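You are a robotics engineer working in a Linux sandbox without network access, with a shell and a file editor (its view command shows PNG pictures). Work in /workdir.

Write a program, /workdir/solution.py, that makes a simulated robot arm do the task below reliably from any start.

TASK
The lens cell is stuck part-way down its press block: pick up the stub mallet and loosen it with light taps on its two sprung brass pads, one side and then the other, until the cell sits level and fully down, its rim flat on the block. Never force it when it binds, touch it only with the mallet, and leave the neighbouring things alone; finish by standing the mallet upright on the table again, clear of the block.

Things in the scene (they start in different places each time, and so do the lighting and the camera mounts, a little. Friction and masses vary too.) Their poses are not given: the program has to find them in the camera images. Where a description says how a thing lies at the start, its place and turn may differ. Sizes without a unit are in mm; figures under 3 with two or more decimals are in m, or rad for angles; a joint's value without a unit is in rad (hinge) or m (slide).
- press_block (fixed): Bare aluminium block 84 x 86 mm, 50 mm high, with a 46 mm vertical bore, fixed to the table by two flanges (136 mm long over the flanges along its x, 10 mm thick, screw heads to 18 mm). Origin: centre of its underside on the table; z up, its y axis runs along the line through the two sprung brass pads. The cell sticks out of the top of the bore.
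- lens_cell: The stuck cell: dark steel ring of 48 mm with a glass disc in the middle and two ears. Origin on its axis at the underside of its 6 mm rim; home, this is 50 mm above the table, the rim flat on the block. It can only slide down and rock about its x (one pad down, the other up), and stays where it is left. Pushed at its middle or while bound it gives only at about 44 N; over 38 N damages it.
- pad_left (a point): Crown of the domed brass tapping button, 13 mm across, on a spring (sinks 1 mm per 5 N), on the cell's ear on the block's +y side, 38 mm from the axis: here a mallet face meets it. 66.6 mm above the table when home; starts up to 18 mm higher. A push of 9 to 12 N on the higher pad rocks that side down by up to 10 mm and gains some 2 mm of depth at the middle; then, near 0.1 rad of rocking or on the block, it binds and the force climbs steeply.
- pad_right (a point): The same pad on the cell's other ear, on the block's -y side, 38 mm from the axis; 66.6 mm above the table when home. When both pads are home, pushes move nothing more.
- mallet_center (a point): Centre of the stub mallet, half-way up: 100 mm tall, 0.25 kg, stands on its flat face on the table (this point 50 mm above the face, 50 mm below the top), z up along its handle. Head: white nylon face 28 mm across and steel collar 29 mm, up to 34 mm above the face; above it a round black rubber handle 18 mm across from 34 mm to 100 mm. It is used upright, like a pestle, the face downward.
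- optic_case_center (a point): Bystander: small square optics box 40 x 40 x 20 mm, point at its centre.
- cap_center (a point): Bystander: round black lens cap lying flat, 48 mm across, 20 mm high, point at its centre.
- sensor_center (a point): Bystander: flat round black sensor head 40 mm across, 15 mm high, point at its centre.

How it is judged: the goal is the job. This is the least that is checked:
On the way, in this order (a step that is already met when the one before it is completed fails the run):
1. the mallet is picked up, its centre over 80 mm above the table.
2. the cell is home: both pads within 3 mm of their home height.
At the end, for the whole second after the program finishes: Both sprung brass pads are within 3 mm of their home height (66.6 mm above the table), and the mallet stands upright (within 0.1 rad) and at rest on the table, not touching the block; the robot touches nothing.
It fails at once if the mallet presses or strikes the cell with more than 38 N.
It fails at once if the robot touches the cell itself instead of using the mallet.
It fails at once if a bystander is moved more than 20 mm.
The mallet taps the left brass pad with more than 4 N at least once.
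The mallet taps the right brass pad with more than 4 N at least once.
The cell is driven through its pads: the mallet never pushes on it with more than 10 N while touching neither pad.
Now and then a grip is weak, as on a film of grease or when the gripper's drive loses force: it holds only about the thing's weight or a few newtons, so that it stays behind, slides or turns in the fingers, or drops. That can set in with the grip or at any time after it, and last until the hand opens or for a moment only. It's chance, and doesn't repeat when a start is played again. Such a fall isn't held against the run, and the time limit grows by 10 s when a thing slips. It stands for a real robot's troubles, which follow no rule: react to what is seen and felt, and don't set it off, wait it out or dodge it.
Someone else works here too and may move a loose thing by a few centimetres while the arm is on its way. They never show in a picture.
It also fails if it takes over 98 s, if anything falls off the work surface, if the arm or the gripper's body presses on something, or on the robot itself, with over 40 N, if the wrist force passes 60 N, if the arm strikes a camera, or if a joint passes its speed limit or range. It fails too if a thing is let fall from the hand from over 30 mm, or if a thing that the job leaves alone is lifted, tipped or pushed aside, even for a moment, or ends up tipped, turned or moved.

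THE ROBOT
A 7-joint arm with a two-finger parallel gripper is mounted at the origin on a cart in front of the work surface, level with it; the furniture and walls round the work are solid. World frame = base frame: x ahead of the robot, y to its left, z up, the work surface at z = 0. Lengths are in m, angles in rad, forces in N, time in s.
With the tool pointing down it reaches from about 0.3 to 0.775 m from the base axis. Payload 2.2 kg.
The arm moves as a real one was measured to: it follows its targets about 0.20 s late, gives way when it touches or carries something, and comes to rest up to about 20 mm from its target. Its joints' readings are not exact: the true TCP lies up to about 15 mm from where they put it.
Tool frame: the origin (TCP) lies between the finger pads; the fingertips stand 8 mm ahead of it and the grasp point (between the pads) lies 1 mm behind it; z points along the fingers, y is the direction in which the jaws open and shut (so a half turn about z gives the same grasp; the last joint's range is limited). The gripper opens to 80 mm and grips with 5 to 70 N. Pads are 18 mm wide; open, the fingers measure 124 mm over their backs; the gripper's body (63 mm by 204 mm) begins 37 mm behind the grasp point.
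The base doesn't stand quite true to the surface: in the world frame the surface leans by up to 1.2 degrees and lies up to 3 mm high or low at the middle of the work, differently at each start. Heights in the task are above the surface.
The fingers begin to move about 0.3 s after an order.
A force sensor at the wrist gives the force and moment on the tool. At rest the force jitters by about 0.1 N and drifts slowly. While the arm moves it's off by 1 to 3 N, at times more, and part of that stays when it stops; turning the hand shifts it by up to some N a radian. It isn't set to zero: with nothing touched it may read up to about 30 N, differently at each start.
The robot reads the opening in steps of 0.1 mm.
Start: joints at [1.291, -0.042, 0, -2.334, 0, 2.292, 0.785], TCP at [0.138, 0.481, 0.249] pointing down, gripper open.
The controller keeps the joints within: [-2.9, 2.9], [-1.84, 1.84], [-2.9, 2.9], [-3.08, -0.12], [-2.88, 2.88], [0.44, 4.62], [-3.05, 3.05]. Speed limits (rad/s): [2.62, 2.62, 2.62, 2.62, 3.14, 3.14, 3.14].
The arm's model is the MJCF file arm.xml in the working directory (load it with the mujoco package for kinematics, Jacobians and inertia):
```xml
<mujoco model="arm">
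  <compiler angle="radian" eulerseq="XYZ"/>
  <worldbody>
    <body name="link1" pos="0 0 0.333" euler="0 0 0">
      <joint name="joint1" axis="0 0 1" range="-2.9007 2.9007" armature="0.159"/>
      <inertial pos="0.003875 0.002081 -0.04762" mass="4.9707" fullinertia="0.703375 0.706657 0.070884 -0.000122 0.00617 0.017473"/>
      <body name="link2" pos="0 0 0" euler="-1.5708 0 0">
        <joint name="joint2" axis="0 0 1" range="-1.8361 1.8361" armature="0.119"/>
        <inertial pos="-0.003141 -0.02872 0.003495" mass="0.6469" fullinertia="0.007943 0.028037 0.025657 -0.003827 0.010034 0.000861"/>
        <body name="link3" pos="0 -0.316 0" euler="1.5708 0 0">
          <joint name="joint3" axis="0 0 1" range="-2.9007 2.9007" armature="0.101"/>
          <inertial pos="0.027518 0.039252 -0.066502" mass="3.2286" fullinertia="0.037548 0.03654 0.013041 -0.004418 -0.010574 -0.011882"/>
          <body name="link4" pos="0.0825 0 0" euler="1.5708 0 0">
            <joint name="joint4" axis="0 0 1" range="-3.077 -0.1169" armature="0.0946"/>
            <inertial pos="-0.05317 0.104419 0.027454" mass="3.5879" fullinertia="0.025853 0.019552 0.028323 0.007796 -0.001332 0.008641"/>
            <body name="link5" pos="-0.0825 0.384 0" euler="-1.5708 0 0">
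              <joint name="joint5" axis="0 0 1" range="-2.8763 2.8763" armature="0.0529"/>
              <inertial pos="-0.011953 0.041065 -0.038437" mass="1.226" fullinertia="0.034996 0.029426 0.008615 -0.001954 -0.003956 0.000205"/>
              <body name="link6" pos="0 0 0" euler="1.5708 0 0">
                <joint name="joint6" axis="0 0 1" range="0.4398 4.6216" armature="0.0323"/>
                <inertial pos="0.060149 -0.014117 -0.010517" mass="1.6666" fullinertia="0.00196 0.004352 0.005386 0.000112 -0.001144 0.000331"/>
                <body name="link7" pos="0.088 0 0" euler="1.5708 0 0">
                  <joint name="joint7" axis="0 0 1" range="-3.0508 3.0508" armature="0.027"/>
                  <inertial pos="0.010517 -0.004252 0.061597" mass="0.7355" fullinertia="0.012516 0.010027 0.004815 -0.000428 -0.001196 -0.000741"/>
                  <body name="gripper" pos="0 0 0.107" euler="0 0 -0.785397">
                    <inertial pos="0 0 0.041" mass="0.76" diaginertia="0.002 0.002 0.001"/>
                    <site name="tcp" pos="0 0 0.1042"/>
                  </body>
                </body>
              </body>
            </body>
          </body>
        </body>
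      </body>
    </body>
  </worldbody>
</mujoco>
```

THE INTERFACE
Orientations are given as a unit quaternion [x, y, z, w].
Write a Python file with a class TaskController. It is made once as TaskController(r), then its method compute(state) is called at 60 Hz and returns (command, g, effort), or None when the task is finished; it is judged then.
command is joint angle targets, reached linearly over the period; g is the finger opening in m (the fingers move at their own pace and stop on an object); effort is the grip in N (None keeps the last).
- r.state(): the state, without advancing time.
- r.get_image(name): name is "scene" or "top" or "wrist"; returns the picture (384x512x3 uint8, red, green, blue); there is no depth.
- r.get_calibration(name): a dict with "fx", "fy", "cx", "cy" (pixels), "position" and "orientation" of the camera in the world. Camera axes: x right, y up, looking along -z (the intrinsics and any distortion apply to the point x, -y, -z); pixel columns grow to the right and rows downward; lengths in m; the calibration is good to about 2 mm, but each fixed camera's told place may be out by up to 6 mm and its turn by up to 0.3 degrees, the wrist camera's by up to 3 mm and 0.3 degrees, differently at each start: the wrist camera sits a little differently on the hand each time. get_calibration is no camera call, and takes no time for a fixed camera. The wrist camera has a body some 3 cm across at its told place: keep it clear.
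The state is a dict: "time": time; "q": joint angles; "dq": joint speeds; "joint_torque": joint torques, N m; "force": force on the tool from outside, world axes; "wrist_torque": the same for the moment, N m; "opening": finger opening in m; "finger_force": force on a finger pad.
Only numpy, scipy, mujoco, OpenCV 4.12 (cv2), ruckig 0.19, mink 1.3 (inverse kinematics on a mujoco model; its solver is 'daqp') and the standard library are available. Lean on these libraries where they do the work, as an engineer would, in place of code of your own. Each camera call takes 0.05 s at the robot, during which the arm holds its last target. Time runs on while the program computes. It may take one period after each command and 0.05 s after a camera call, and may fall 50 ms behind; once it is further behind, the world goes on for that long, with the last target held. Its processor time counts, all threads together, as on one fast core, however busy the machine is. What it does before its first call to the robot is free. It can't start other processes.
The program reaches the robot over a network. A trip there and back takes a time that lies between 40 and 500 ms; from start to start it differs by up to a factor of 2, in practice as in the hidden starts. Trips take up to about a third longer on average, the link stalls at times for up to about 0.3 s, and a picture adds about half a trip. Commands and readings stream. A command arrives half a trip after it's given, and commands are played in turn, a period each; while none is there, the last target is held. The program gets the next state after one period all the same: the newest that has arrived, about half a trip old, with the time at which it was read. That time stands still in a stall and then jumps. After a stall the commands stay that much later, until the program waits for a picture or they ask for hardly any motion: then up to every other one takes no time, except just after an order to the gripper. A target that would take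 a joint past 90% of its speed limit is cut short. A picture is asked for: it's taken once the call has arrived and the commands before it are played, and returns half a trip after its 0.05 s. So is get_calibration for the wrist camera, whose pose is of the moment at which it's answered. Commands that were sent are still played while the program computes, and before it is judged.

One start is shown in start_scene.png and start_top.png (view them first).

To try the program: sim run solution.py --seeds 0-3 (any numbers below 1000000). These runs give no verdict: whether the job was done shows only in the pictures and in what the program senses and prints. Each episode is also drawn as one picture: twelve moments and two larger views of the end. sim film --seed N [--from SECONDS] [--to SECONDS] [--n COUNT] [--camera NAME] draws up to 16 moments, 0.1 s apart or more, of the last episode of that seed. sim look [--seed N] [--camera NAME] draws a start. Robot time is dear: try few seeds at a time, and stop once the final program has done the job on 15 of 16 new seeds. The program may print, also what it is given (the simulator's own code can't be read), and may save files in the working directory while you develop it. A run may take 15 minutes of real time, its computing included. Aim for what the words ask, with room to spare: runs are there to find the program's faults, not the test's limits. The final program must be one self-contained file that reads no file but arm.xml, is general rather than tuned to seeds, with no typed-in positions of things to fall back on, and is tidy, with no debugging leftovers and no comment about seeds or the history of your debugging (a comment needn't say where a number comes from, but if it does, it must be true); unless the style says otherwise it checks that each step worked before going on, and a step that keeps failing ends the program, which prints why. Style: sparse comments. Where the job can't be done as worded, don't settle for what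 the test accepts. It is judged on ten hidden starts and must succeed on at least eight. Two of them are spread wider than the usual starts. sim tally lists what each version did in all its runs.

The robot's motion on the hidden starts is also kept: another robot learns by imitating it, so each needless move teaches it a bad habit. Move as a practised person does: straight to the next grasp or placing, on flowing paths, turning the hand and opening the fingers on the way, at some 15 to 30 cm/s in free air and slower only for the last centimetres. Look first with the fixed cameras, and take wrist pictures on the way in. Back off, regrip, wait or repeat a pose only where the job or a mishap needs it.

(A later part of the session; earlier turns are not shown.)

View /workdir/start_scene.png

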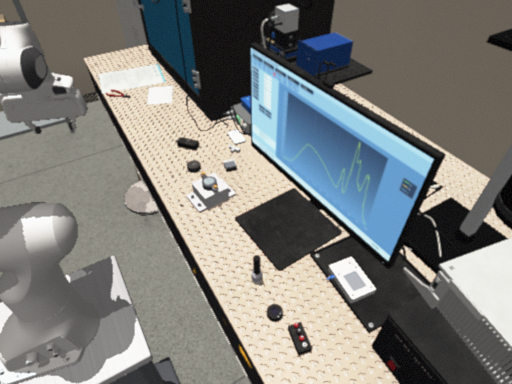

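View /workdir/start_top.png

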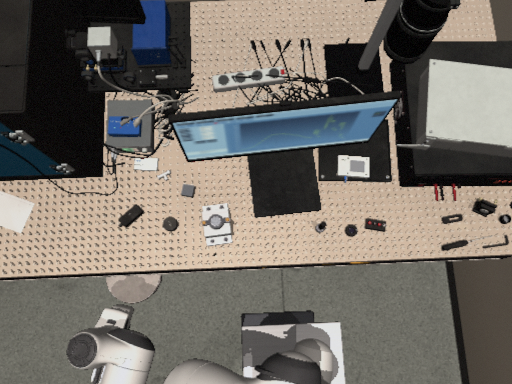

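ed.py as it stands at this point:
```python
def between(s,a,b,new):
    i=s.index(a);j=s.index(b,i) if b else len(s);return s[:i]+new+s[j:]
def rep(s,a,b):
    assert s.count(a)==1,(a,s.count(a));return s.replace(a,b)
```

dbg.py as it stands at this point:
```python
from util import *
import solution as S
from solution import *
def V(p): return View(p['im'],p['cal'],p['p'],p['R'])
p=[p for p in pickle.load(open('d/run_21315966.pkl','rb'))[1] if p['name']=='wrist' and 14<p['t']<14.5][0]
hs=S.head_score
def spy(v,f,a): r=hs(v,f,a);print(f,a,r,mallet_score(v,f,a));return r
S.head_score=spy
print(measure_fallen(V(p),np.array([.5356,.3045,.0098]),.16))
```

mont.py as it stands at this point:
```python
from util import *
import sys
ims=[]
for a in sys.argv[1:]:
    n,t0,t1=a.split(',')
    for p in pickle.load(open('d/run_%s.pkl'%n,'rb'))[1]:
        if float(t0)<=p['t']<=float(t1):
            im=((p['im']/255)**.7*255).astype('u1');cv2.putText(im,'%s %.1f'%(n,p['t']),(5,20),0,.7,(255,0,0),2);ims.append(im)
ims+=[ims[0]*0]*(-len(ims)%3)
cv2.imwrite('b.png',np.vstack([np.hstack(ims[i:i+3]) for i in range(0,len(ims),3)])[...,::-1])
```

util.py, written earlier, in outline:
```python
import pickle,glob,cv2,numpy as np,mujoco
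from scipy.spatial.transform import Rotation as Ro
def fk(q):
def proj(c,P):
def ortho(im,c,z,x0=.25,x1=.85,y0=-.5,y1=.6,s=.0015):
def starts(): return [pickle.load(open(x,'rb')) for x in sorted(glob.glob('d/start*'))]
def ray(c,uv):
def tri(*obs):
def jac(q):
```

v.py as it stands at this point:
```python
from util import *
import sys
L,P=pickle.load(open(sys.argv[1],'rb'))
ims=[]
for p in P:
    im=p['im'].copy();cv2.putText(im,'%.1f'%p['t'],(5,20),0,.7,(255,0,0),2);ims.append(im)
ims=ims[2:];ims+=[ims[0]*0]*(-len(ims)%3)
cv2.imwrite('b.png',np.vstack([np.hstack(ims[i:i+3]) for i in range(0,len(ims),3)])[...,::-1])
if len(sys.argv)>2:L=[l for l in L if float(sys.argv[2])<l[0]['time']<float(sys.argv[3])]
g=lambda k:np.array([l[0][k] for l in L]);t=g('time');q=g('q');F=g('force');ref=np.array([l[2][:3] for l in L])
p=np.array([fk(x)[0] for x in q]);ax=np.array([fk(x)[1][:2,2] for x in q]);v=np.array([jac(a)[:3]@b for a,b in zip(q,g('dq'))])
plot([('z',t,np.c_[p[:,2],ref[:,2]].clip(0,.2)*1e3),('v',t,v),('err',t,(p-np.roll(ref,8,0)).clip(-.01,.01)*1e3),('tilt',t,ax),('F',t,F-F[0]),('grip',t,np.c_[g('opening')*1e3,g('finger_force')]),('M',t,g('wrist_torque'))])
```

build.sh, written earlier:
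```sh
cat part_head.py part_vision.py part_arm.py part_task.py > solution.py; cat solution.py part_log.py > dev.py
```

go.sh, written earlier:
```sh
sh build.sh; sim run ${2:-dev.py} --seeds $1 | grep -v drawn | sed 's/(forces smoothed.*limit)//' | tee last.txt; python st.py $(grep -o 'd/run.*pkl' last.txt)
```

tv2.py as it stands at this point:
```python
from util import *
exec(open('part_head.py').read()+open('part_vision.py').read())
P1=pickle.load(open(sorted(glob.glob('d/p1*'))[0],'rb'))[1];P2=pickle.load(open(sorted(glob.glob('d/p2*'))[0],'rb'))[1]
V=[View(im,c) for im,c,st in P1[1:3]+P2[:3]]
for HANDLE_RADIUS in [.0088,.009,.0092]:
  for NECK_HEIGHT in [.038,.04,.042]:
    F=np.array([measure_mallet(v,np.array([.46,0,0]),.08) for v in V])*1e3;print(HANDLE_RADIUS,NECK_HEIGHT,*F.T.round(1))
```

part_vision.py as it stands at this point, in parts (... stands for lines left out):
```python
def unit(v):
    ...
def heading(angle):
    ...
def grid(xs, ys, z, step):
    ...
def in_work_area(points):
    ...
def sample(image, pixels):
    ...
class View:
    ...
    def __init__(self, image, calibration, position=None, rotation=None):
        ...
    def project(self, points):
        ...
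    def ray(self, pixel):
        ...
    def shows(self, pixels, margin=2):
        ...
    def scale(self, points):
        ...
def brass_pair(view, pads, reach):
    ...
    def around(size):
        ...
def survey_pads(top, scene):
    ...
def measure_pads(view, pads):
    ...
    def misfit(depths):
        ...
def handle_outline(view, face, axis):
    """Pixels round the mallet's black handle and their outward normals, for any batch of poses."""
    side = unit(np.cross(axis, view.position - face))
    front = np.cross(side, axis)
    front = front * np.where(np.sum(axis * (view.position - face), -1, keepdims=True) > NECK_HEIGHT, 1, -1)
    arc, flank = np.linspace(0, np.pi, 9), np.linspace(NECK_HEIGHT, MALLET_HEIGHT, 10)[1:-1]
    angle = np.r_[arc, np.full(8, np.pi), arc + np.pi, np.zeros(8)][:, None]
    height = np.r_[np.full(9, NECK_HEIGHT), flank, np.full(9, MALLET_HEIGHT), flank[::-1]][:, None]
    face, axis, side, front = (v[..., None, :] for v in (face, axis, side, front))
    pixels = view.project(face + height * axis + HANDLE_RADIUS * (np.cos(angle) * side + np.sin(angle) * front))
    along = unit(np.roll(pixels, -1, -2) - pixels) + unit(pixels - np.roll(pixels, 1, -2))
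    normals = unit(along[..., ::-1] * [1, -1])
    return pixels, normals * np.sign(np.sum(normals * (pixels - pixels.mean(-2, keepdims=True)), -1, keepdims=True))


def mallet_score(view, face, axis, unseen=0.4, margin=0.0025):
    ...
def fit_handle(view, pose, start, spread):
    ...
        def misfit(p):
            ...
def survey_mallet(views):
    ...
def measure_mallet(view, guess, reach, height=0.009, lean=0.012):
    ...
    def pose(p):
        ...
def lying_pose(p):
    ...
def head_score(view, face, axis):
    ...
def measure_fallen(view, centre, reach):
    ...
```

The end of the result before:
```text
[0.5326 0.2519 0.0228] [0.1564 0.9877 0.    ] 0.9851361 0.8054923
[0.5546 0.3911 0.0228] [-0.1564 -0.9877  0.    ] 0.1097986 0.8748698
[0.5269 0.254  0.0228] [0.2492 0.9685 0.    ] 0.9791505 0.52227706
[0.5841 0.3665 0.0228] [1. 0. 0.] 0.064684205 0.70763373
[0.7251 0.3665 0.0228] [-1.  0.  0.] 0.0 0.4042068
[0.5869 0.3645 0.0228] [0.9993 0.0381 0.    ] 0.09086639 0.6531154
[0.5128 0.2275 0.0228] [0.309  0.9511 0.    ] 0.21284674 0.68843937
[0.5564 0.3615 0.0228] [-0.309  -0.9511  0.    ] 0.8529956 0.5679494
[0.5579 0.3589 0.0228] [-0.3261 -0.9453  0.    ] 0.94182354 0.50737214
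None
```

```bash
cd /workdir; python - <<'E'
from ed import *
s=open('part_vision.py').read()
s=between(s,"    arc, flank = ","    pixels = view.project(face + height",'''    face, axis, side, front = (v[..., None, :] for v in (face, axis, side, front))
    arc, flank = np.linspace(0, np.pi, 9), np.linspace(0, 1, 10)[1:-1]
    angle = np.r_[arc, np.full(8, np.pi), arc + np.pi, np.zeros(8)][:, None]
    # A lying mallet shows a little more of its handle.
    neck = NECK_HEIGHT - 0.004 * (1 - axis[..., 2:])
    height = neck + (MALLET_HEIGHT - neck) * np.r_[np.zeros(9), flank, np.ones(9), flank[::-1]][:, None]
''')
open('part_vision.py','w').write(s)
E
sh build.sh; python dbg.py | sed -n '3p;$p'
cat > part_ver.py <<'E'
_B2=TaskController
class TaskController(_B2):
    def run(s):
        yield from super().run()
        c=s.pads.mean(0);s.opening=OPEN
        s.rise(.02);yield from s.arrive()
        for d in ([.02,-.1,.075],[.02,.05,.075]):
            s.aim(c+d);yield from s.arrive(-.6);s.look()
E
cat dev.py part_ver.py > ver.py; sh go.sh 5-7 ver.py; python mont.py $(grep -o 'run_[0-9]*' last.txt | sed 's/run_//; s/$/,0,0/') 2>/dev/null; python - <<'E'
from util import *
import re
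ims=[]
for fn in re.findall(r'd/run\S+pkl',open('last.txt').read()):
    P=pickle.load(open(fn,'rb'))[1];row=[]
    pads=P[-1]['pads'];c=pads.mean(0);y=pads[0]-pads[1];y/=np.linalg.norm(y);x=np.cross(y,[0,0,1])
    for p in P[-4:-2]: row.append(cv2.resize(((p['im'][:300]/255)**.7*255).astype('u1'),None,fx=1.8,fy=1.8))
    ims.append(np.hstack(row))
cv2.imwrite('b.png',np.vstack(ims)[...,::-1])
E
```

View /workdir/b.png

```text
[0.5272 0.255  0.0228] [0.248  0.9688 0.    ] 0.99830717 0.9177189
(array([0.5272, 0.255 , 0.0228]), array([0.248 , 0.9688, 0.    ]))
seed 5: ran (45.48 s, 0.4 s of it while the program computed)
  peaks : {'wrist_N': 16.93, 'joint_speed': 0.47}
  printed:
    0.7 survey [534.6, 269.7, 78.0, 519.7, 196.1, 78.0] [478.5, -204.0, 0.0]
    4.3 straddle [481.5, -206.7, -2.6]
    6.6 grip [481.7, -204.7, -2.8] [0.5, 0.0, 73.7, 0.0]
    9.3 hold True [0.5, 1.9, 73.7, -0.0]
    9.3 pads [540.1, 265.6, 80.1, 525.9, 190.9, 80.1]
    11.2 tap [80.1, 82.8, 76.6] [0.4, -0.6]
    13.9 tap [83.2, 86.0, 75.9] [-0.0, 0.0]
    16.7 tap [81.6, 81.9, 72.1] [0.2, -1.0]
    19.6 tap [80.9, 81.5, 72.1] [0.3, 0.3]
    22.4 tap [76.8, 77.6, 70.2] [0.6, -1.5]
    25.1 tap [75.8, 76.3, 71.8] [0.2, 0.3]
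    27.8 tap [72.5, 72.0, 70.2] [1.5, -0.6]
    30.4 tap [72.7, 73.3, 72.2] [1.0, 0.5]
    33.2 tap [70.7, 70.3, 70.3] [2.6, -0.3]
    The cell is home after 9 taps and the mallet stands on the table.
    d/run_21515103.pkl
seed 6: ran (38.88 s, 0.41 s of it while the program computed)
  peaks : {'wrist_N': 17.12, 'joint_speed': 0.51}
  printed:
    0.8 survey [450.2, 318.6, 78.0, 445.2, 243.8, 78.0] [466.5, -28.5, 0.0]
    3.7 straddle [470.0, -31.1, 9.5]
    6.0 grip [469.0, -29.1, 9.6] [1.8, 0.0, 73.3, -0.0]
    8.1 hold True [1.8, 2.1, 73.3, -0.0]
    8.1 pads [458.3, 319.2, 85.4, 454.0, 243.4, 85.3]
    10.2 tap [85.3, 90.4, 83.6] [0.8, -0.7]
    12.9 tap [88.8, 92.0, 82.2] [1.1, 0.4]
    15.6 tap [88.5, 89.1, 79.5] [0.3, -1.5]
    18.6 tap [87.0, 87.4, 78.0] [0.0, 0.0]
    21.6 tap [84.3, 83.8, 76.9] [1.2, -1.0]
    24.4 tap [81.4, 81.9, 77.7] [1.0, -0.7]
    27.3 tap [79.0, 77.2, 77.2] [2.8, -0.0]
    The cell is home after 7 taps and the mallet stands on the table.
    d/run_21506435.pkl
seed 7: ran (44.75 s, 0.25 s of it while the program computed)
  peaks : {'wrist_N': 17.02, 'joint_speed': 0.55}
  printed:
    0.6 survey [498.7, 286.1, 78.6, 450.1, 227.9, 77.4] [432.0, 82.5, 0.0]
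    3.1 straddle [442.6, 79.5, 4.2]
    5.3 grip [440.9, 81.0, 4.3] [2.2, 0.0, 73.1, -0.0]
    7.0 hold True [2.2, 0.9, 73.1, -0.0]
    7.0 pads [504.8, 279.5, 86.7, 456.9, 220.5, 85.4]
    9.1 tap [85.4, 86.1, 80.9] [0.2, -0.4]
    12.1 tap [89.3, 90.6, 80.7] [-0.3, -0.3]
    15.5 tap [85.8, 85.7, 76.2] [-3.9, -3.2]
    18.9 tap [85.5, 85.3, 75.9] [-2.5, -3.6]
    22.1 tap [80.9, 81.1, 73.5] [-3.7, -1.4]
    25.0 tap [79.7, 79.9, 75.1] [-0.5, -0.4]
    28.1 tap [75.9, 74.8, 73.5] [1.7, -0.7]
    30.9 tap [75.7, 76.3, 75.3] [1.2, 0.0]
    33.8 tap [74.0, 73.2, 73.3] [2.8, -0.0]
    The cell is home after 9 taps and the mallet stands on the table.
    d/run_21517248.pkl
3 run
d/run_21515103.pkl 16(-6,0) 16(-3,5) 17(-5,4) 17(-5,4) 18(-8,-3) 18(-5,2) 19(-7,0) 19(-5,1) 20(-6,-1)
    grip z [70.9 70.9] weak drive ticks 0
d/run_21506435.pkl 17(-9,-3) 16(-9,11) 16(-7,0) 16(-5,2) 18(-10,0) 17(-9,0) 19(-13,-3)
    grip z [82.9 82.9] weak drive ticks 0
d/run_21517248.pkl 17(-13,0) 19(-7,3) 19(-9,4) 19(-8,5) 19(-10,4) 18(-10,3) 19(-11,4) 19(-11,2) 20(-13,3)
    grip z [77.4 77.4] weak drive ticks 0
```

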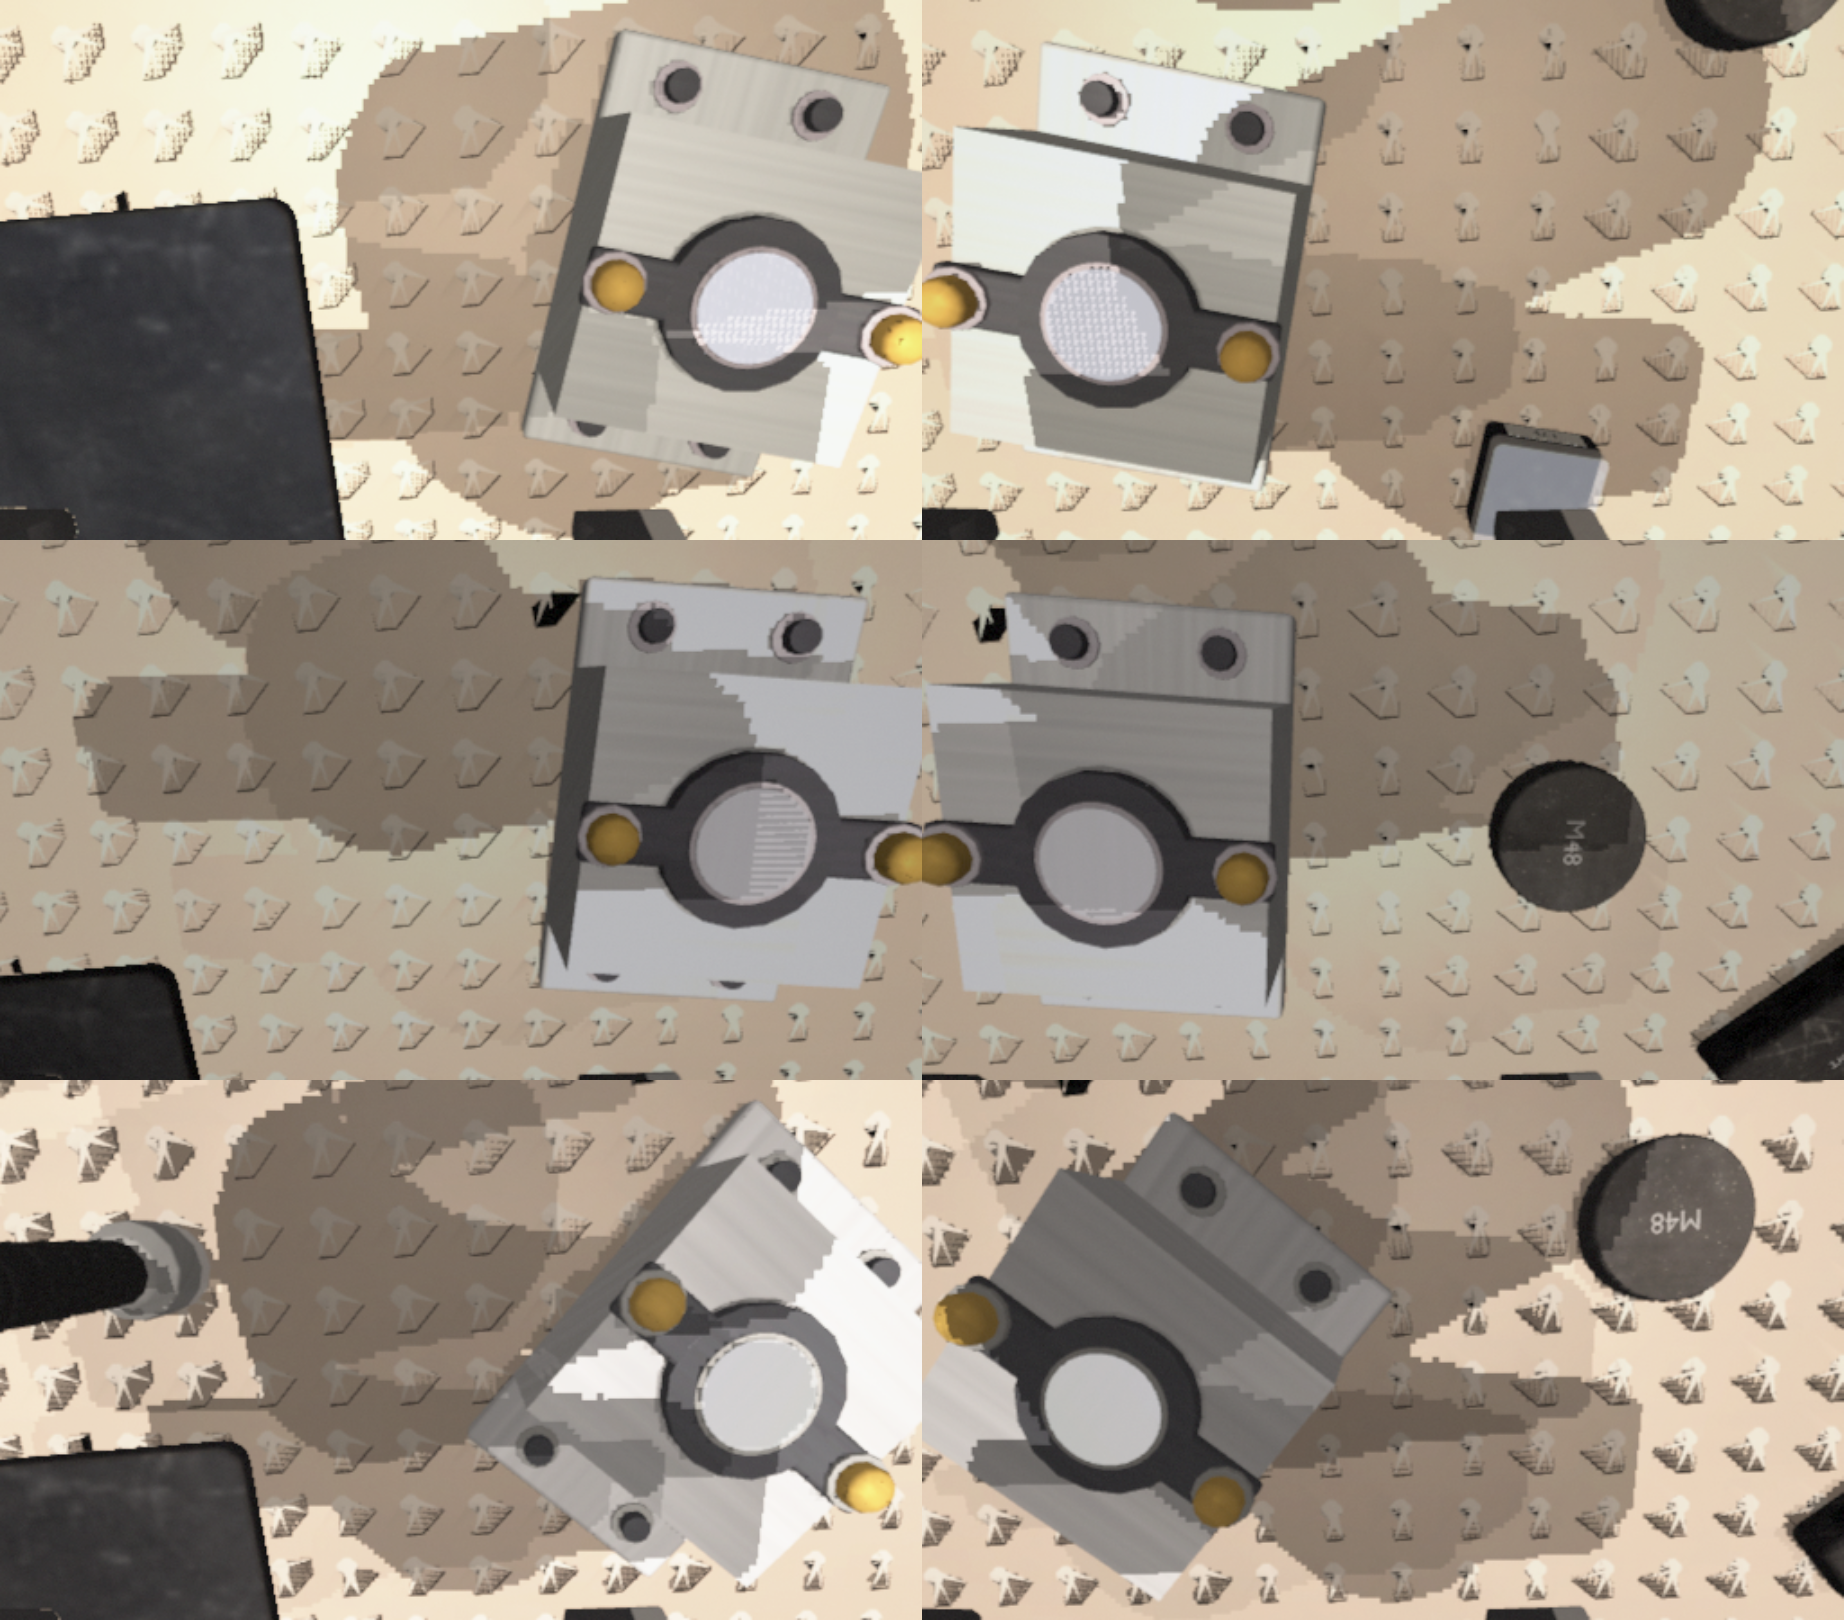

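```bash
cd /workdir; python - <<'E'
from util import *
D={21515103:(0,[(618,286),(900,341),(630,114),(556,411),(839,467)],[(945,300),(1245,356),(956,127),(951,430),(1251,484)]),
21506435:(540,[(613,839),(903,861),(605,667),(567,970),(859,988)],[(944,858),(1241,879),(925,686),(964,990),(1266,1005)]),
21517248:(1080,[(657,1304),(866,1488),(750,1155),(748,1587)],[(966,1318),(1219,1500),(1059,1170),(1158,1604)])}
for n,(o,A,B) in D.items():
    P=pickle.load(open('d/run_%d.pkl'%n,'rb'))[1][-4:-2];C=[dict(p['cal'],position=p['p'],orientation=Ro.from_matrix(p['R']).as_quat()) for p in P]
    z=np.array([tri((C[0],(np.array(a)-[0,o])/1.8),(C[1],(np.array(b)-[922,o])/1.8))[2] for a,b in zip(A,B)])*1e3
    print(n,'dome centres',z[:2],'corners',z[2:],'diff',z[:2].mean()-(z[2]+z[-1])/2)
E
python v.py d/run_21517248.pkl 0 38; cat part_task.py
```

View /workdir/a.png

```text
21515103 dome centres [65.3822 64.5871] corners [52.545  54.9887 54.3823] diff 11.5209745657558
21506435 dome centres [71.1518 70.6841] corners [61.2989 61.6176 59.8846] diff 10.326168370064124
21517248 dome centres [67.5226 69.2001] corners [56.0689 60.3577] diff 10.148059696598224


class Failed(Exception):
    """A step keeps failing."""


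class Slipped(Exception):
    """The mallet is still in the fingers, but no longer held firm and true."""


class Dropped(Exception):
    """The mallet is not in the fingers."""


def mallet_in_hand(hold):
    """Face and axis in the tool frame for a hold (x, y, length below the fingers, tilt)."""
    x, y, length, tilt = np.moveaxis(hold, -1, 0)
    axis = np.stack([-np.sin(tilt), 0 * tilt, -np.cos(tilt)], -1)
    return np.stack([x, y, 0 * x], -1) - length[..., None] * axis, axis


class TaskController:
    def __init__(self, r):
        self.r = r
        self.arm = Arm()
        self.opening, self.effort = OPEN, GRIP_FORCE
        self.stand = None
        self.hold = None
        self.grip_faltered = False
        self.taps = 0
        self.side = None
        self.seated = False
        self.job = self.run()

    def compute(self, state):
        self.arm.sense(state)
        self.grip_faltered |= self.hold is not None and state["finger_force"] < 0.7 * self.effort
        try:
            if self.hold is not None and state["opening"] < 0.011:
                self.job.throw(Dropped())
            else:
                next(self.job)
        except StopIteration:
            return None
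        except Failed as reason:
            print("Stopped:", reason)
            return None
        return self.arm.command(), self.opening, self.effort

    def run(self):
        self.survey()
        fetch = self.reach_mallet
        for _ in range(MAX_GRIPS):
            try:
                yield from fetch()
                yield from self.grip()
                try:
                    yield from (self.lift_clear() if self.seated else self.seat_cell())
                except Slipped as reason:
                    print("Taking a new grip:", reason)
                except Failed:
                    yield from self.set_down(0.014)
                    yield from self.withdraw()
                    raise
                yield from self.set_down(0.007 if self.seated else 0.014)
                if self.seated:
                    yield from self.withdraw()
                    print(f"The cell is home after {self.taps} taps and the mallet stands on the table.")
                    return
                fetch = self.straddle
            except Dropped:
                print("The mallet is not in the fingers; looking for it.")
                fetch = self.recover
        raise Failed("the mallet keeps slipping from the grip")

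    def survey(self):
        self.fixed = [self.look(name) for name in ("top", "scene")]
        self.pads = survey_pads(*self.fixed)
        self.foot = survey_mallet(self.fixed)
        if self.pads is None or self.foot is None:
            raise Failed("the fixed cameras do not show both the cell and the mallet")
        self.pads[:, 2] += PAD_START_HEIGHT - self.pads[:, 2].mean()
        self.wrist = self.r.get_calibration("wrist")
        self.arm.start(self.r.state())
        to_tool = self.arm.rotation.T
        self.mount = (to_tool @ (self.wrist["position"] - self.arm.position),
                      to_tool @ Rotation.from_quat(self.wrist["orientation"]).as_matrix())

    def look(self, name="wrist"):
        if name != "wrist":
            return View(self.r.get_image(name), self.r.get_calibration(name))
        before = self.r.state()
        image = self.r.get_image(name)
        after = self.r.state()
        q = after["q"]
        if after["time"] - PICTURE_AGE > before["time"]:
            motion = CubicHermiteSpline(*([before[key], after[key]] for key in ("time", "q", "dq")))
            q = motion(after["time"] - PICTURE_AGE)
        self.arm.sense({**after, "q": q})
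        position, rotation = self.arm.position, self.arm.rotation
        return View(image, self.wrist, position + rotation @ self.mount[0], rotation @ self.mount[1])

    def wait(self, seconds):
        for _ in range(round(seconds / DT)):
            yield

    def arrive(self, early=0.0):
        while self.arm.time_left > early:
            yield

    def feel(self, limit):
        """Finish the move unless something pushes back; True if it does."""
        free = self.arm.force(30)
        while self.arm.time_left > -0.05:
            if self.arm.force(5) - free > limit:
                return True
            yield
        return False

    def aim(self, point, yaw=None, **limits):
        """Send the held mallet's face, upright, or else the empty hand, to a point."""
        # A monitor stands behind the work: the camera goes on the near side, and far out the wrist leans back.
        if yaw is None:
            yaw = min(np.pi, np.arctan2(point[1], point[0]) + YAW_RANGE[1])
        pitch = np.clip(3 * (point[0] - 0.62), 0, 0.1)
        if self.hold is not None:
            pitch += np.clip(self.hold[3], -0.3, 0.2)
            point = point - hand_rotation(yaw, pitch) @ mallet_in_hand(self.hold)[0]
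        self.arm.aim(point, yaw, pitch, **limits)

    def yaws_along(self, direction, point):
        """Reachable turns of the hand with the jaws across a direction, nearest first."""
        yaws = np.arctan2(direction[1], direction[0]) + np.pi * np.arange(-1, 3)
        low, high = np.arctan2(point[1], point[0]) + np.array(YAW_RANGE)
        return sorted(yaws[(yaws > low) & (yaws < high)], key=lambda yaw: abs(yaw - self.arm.pose[3]))

    def rise(self, height, **limits):
        self.arm.aim(np.r_[self.arm.pose[:2], self.arm.position[2] + height], *self.arm.pose[3:], **limits)

    @property
    def face(self):
        return self.arm.position + self.arm.rotation @ mallet_in_hand(self.hold)[0]

    def block_distance(self, point):
        return np.linalg.norm((point - self.pads.mean(0))[..., :2], axis=-1)

    def reach_mallet(self):
        def cramped(goal):
            return np.linalg.norm(np.linspace(self.arm.pose[:2], goal[:2], 20), axis=1).min() < MIN_REACH

        via = hover = self.foot + HOVER_HEIGHT * UP
        while cramped(via) and via[0] < 0.6:
            via = via + [0.01, 0, 0]
        self.aim(via)
        while cramped(hover) and self.arm.time_left > 0.8:
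            yield
        self.aim(hover)
        yield from self.arrive()
        self.locate_mallet(0.08)
        yield from self.straddle()

    def locate_mallet(self, reach, **doubt):
        pose = measure_mallet(self.look(), self.foot, reach, **doubt)
        if pose is None:
            raise Dropped
        self.foot = pose[0] + NECK_HEIGHT * (pose[1] - UP)

    def straddle(self):
        """Bring the open fingers either side of the upright handle, keeping them off the cell."""
        away = (self.foot - self.pads.mean(0)) * [1, 1, 0]
        room = np.linalg.norm(away) - 0.075
        self.opening = np.clip(2 * room, 0.04, max(self.opening, 0.04))
        yaw = self.yaws_along(away, self.foot)[0] if room < 0.02 and self.foot[2] < 0.035 else None
        offset = self.arm.position - self.foot
        if offset[2] > MALLET_HEIGHT and (np.linalg.norm(offset[:2]) > 0.02 or yaw is not None):
            self.aim(self.foot + (MALLET_HEIGHT + 0.025) * UP, yaw)
            yield from self.arrive(0.25)
        self.aim(self.foot + GRIP_HEIGHT * UP, yaw, speed=0.15)
        if (yield from self.feel(7.0)):
            raise Dropped

    def grip(self):
        def miss():
            return self.arm.rotation.T @ (self.foot + GRIP_HEIGHT * UP - self.arm.position)

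        for _ in range(4):
            self.locate_mallet(0.05, height=1e-4, lean=0.004)
            if np.all(np.abs(miss()) < [0.004, 0.006, 0.006]):
                break
            yield from self.straddle()
        else:
            raise Failed("cannot centre the fingers on the handle")
        if self.stand is None:
            self.stand = self.foot
        yield from self.close(GRIP_FORCE)
        self.hold = np.array([miss()[0], 0.0, GRIP_HEIGHT + miss()[2], self.arm.pose[4]])

    def close(self, effort):
        self.opening, self.effort = 0.0, effort
        for _ in range(round(1.6 / DT)):
            yield
            if self.arm.state["opening"] < 0.021:
                break
        yield from self.wait(0.08)
        if not 0.011 < self.arm.state["opening"] < 0.024:
            raise Dropped

    def check_hold(self, view):
        """Measure how the mallet sits in the fingers; False if it is not fit to tap with."""
        view = copy(view)
        view.size = np.array([view.size[0], FINGERTIP_ROW])
        self.grip_faltered = False

        def pose(hold):
            face, axis = mallet_in_hand(hold)
            return self.arm.position + face @ self.arm.rotation.T, axis @ self.arm.rotation.T

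        def best_of(tilts):
            holds = np.array(list(product(self.hold[:1], 0.002 * np.arange(-2, 3), np.arange(0.063, 0.106, 0.003), tilts)))
            score = mallet_score(view, *pose(holds)) - np.abs(holds - self.hold) @ [0, 0, 1.0, 0.2]
            return fit_handle(view, pose, holds[score.argmax()], np.array([1e-5, 0.002, 0.005, 1e-4]))

        hold = best_of(self.hold[3:])
        if mallet_score(view, *pose(hold), unseen=1) < 0.93 or not 0.06 < hold[2] < self.hold[2] + 0.012:
            hold = best_of(self.hold[3] + 0.08 * np.arange(-9, 10))
        if mallet_score(view, *pose(hold)) < 0.52:
            return False
        slide = hold[2] - self.hold[2]
        if abs(slide) < 0.003:
            hold[2] = self.hold[2]
        self.hold = hold
        return slide > -0.005 and hold[2] < GRIP_HEIGHT + 0.012 and abs(hold[3]) < 0.11

    def viewpoint(self):
        """A place for the mallet's face, on the way in, at which it hides neither pad."""
        centre = self.pads.mean(0)
        return np.array([centre[0] + 0.005, self.pads[:, 1].min() - 0.04, centre[2] + 0.035])

    def lift_clear(self):
        self.arm.load = MALLET_WEIGHT
        self.rise(self.viewpoint()[2] - self.face[2])
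        while self.face[2] < self.foot[2] + 0.015 and self.arm.time_left > 0:
            yield
        if self.block_distance(self.foot) < 0.16:
            yield from self.arrive(0.3)

    def carry_to_cell(self):
        yield from self.lift_clear()
        goal = self.viewpoint()
        self.aim(goal, together=False)
        yield from self.arrive()
        for _ in range(3):
            view = self.look()
            if not self.check_hold(view):
                raise Slipped("the mallet shifted on the way")
            pads = measure_pads(view, self.pads)
            if pads is not None:
                self.pads = pads if self.taps == 0 else np.c_[self.pads[:, :2], pads[:, 2]]
                return
            goal = goal + [0, -0.015, 0.025]
            self.aim(goal)
            yield from self.arrive()
        raise Failed("the wrist camera does not show both pads")

    def seat_cell(self):
        yield from self.carry_to_cell()
        if self.side is None:
            self.side = int(np.argmax(self.pads[:, 2] - 0.08 * np.linalg.norm(self.pads - self.face, axis=1)))
        travels = []
        while self.taps < MAX_TAPS:
            travels.append((yield from self.tap(self.side)))
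            self.taps += 1
            self.side = 1 - self.side
            level = abs(self.pads[0, 2] - self.pads[1, 2]) < 0.004
            if len(travels) > 1 and travels[-1] < 0.001 and level:
                self.seated = True
                return
            if len(travels) > 2 and max(travels[-3:]) < 0.001:
                raise Failed("the cell is bound out of level and light taps do not move it")
        raise Failed(f"the cell is not home after {MAX_TAPS} taps")

    def tap(self, side):
        """Press one pad until the cell binds and lift off again; returns how far the pad went down."""
        pad, other = self.pads[side], self.pads[1 - side]
        self.aim(np.r_[pad[:2], self.pads[:, 2].max() + PAD_CLEARANCE], together=False)
        yield from self.arrive(0.3)
        self.aim(pad + 0.006 * UP, together=False)
        yield from self.arrive(0.1)
        try:
            first, last = yield from self.press(pad)
        except Slipped:
            yield from self.lift_off(2 * PAD_CLEARANCE)
            yield from self.arrive()
            self.check_hold(self.look())
            raise
        doubtful = self.grip_faltered or first > pad[2] + 0.006 or first - last > 0.012
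        pad[2] = last
        other[2] += np.clip((first - last) / 2, 0, 0.005)
        yield from self.lift_off((1 + doubtful) * PAD_CLEARANCE)
        if doubtful:
            yield from self.arrive()
            length = self.hold[2]
            if not self.check_hold(self.look()):
                raise Slipped("the mallet shifted during a tap")
            pad[2] -= self.hold[2] - length
        return first - last

    def press(self, pad):
        """Returns the pad's unloaded height at first touch and when the cell binds."""
        arm = self.arm
        free = arm.force(30)
        self.aim(pad - 0.018 * UP, speed=0.03, together=False)
        first = None
        while arm.time_left > -1.5:
            yield
            force = arm.force() - free
            height = self.face[2] + force * PAD_COMPLIANCE
            if first is None and force > TOUCH_FORCE:
                first, arm.touching = height, True
                self.aim(np.r_[pad[:2], first - 0.016], speed=0.01, together=False)
            if first is not None:
                # The push is capped, so a stall in the link cannot run the force up.
                arm.push = min(arm.push + (35 if arm.push < 8 else 13) * DT, force + 8, MAX_PUSH)
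            if force > BIND_FORCE:
                return first, height
            if force < 6 and height < (pad[2] - 0.009 if first is None else first - 0.003):
                raise Slipped("the mallet gave way under a light push")
        raise Slipped("the push met no firm stop")

    def lift_off(self, clearance):
        self.arm.push = 0.0
        self.rise(self.pads[:, 2].max() + clearance - self.face[2], accel=0.8)
        yield from self.arrive(0.17)
        self.arm.touching = False

    def set_down(self, slow_from):
        arm = self.arm
        self.aim(np.r_[self.stand[:2], max(self.face[2], self.pads[:, 2].max() + 0.014)], together=False)
        while self.block_distance(np.linspace(self.face, self.stand, 20)).min() < 0.06 and arm.time_left > 0.2:
            yield
        self.aim(self.stand + 0.035 * UP)
        yield from self.arrive(0.3)
        self.aim(self.stand + slow_from * UP, together=False)
        yield from self.arrive(0.1)
        self.aim(self.stand - 0.04 * UP, speed=0.025, together=False)
        if not (yield from self.feel(TOUCH_FORCE)):
            raise Failed("the mallet does not meet the table")
        self.foot = np.r_[self.face[:2], self.stand[2]]
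        yield from self.release()

    def release(self):
        arm = self.arm
        self.hold, arm.load, self.opening = None, 0.0, 0.05
        arm.aim(arm.position, *arm.pose[3:])
        for _ in range(round(2 / DT)):
            yield
            if arm.state["opening"] > 0.03:
                return
        raise Failed("the fingers do not open")

    def withdraw(self):
        self.rise(0.06, speed=0.2)
        yield from self.arrive()
        self.locate_mallet(0.03)

    def recover(self):
        """Find the mallet wherever it stayed or fell, and get the fingers round it standing."""
        arm = self.arm
        self.hold, self.opening = None, 0.06
        arm.load, arm.push, arm.touching = 0.0, 0.0, False
        spot, height = np.r_[arm.path[0][:2], self.foot[2]], 0.21
        if np.linalg.norm(spot - self.foot) < 0.05:
            spot, height = self.foot, 0.16
        if arm.position[2] < spot[2] + height - 0.04:
            self.rise(spot[2] + height - arm.position[2])
            yield from self.arrive(0.25)
        for _ in range(5):
            self.aim(spot + height * UP, together=False)
            yield from self.arrive(-0.1)
            view = self.look()
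            found = self.find_near(view, spot) or self.find_far(spot)
            if found is None:
                spot, height = (spot + self.foot) / 2, 0.26
                continue
            (face, axis), height = found, 0.17
            standing = axis[2] > 0.5
            spot = face if standing else face + 0.05 * axis - LYING_HEIGHT * UP
            if np.linalg.norm(spot + height * UP - arm.position) > 0.05 or mallet_score(view, *found, unseen=0) < 0.72:
                continue
            if standing:
                self.foot = face
            else:
                yield from self.raise_fallen(face, axis)
                yield from self.set_down(0.025)
            yield from self.straddle()
            return
        raise Failed("cannot find the mallet again")

    def find_near(self, view, spot):
        """Face and axis of the mallet in a wrist picture, lying on the table, or standing there or on the cell."""
        table = np.r_[spot[:2], self.table_height(spot)]
        poses = (measure_fallen(view, table, 0.16), measure_mallet(view, table, 0.16),
                 measure_mallet(view, self.pads.mean(0) - 0.012 * UP, 0.05, lean=0.1))
        poses = [(face, axis) for face, axis in filter(None, poses)
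                 if in_work_area(face) and view.project(face + NECK_HEIGHT * axis)[1] < FINGERTIP_ROW]
        return max(poses, key=lambda pose: mallet_score(view, *pose, margin=0), default=None)

    def find_far(self, spot):
        """The same from the fixed cameras, ignoring what looked like a mallet already at the start."""
        top, scene = self.look("top"), self.look("scene")
        foot = survey_mallet([scene])
        if foot is not None and (np.linalg.norm(foot - self.foot) < 0.03 or mallet_score(self.fixed[1], foot, UP) < 0.35):
            return foot, UP
        for view, at_start in zip((top, scene), self.fixed):
            fallen = measure_fallen(view, spot * [1, 1, 0], 0.35)
            if fallen is not None and mallet_score(at_start, *fallen) < 0.35:
                return fallen
        return None

    def table_height(self, point):
        at_block = self.pads[:, 2].mean() - PAD_START_HEIGHT + min(0.002 * self.taps, 0.012)
        stand = self.foot if self.stand is None else self.stand
        return stand[2] if np.linalg.norm((point - stand)[:2]) < self.block_distance(point) else at_block

    def raise_fallen(self, face, axis):
        """Pinch the end of the lying handle lightly and lift it, so that the head swings underneath."""
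        arm = self.arm
        pinch = face + PIVOT_HEIGHT * axis
        yaws = [yaw + skew for skew in (0, 0.2, -0.2, 0.4, -0.4) for yaw in self.yaws_along(axis, pinch)]
        yaw = next((yaw for yaw in yaws if self.has_room(pinch, yaw)), None)
        if yaw is None:
            raise Failed("the fallen mallet lies where the hand has no room")
        self.opening = 0.038
        arm.aim(pinch + 0.09 * UP, yaw, 0.0)
        yield from self.arrive(0.2)
        arm.aim(pinch + 0.012 * UP, yaw, 0.0, speed=0.15, together=False)
        yield from self.arrive(0.1)
        arm.aim(pinch - 0.035 * UP, yaw, 0.0, speed=0.025)
        if not (yield from self.feel(TOUCH_FORCE)):
            raise Dropped
        self.rise(0.005)
        yield from self.arrive()
        yield from self.close(PIVOT_FORCE)
        self.hold, arm.load = np.array([0.0, 0.0, PIVOT_HEIGHT, 0.0]), MALLET_WEIGHT
        # Friction stops the swing short of plumb, so the hand leans as much to line up with the handle.
        lean = np.sign(heading(yaw) @ axis) * np.clip((0.62 - face[0]) / max(0.3 * axis[0], 0.01), 0, 0.25)
        arm.aim(face + PIVOT_HEIGHT * unit(axis + UP), yaw, 0.0, speed=0.1)
        yield from self.arrive(0.25)
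        arm.aim(face + 0.025 * axis + 0.175 * UP, yaw, lean, speed=0.12)
        yield from self.arrive()
        self.effort = GRIP_FORCE
        arm.aim(arm.pose[:3], yaw, 0.0)
        yield from self.arrive()

    def has_room(self, pinch, yaw):
        """Whether the gripper's body, down at the table, clears the block and the monitor."""
        body = [(x, y, 0) for x in (-0.03, 0, 0.03) for y in np.linspace(-0.102, 0.102, 21)]
        body = pinch + np.array(body) @ hand_rotation(yaw, 0.0).T
        camera = pinch + hand_rotation(yaw, 0.0) @ self.mount[0]
        along = unit((self.pads[0] - self.pads[1]) * [1, 1, 0])
        gaps = np.abs((body - self.pads.mean(0)) @ np.c_[along, np.cross(along, UP)]).max(1) - BLOCK_HALF_WIDTH
        return gaps.min() > 0.006 and self.block_distance(camera) > 0.07 and max(*body[:, 0], camera[0]) < 0.67
```

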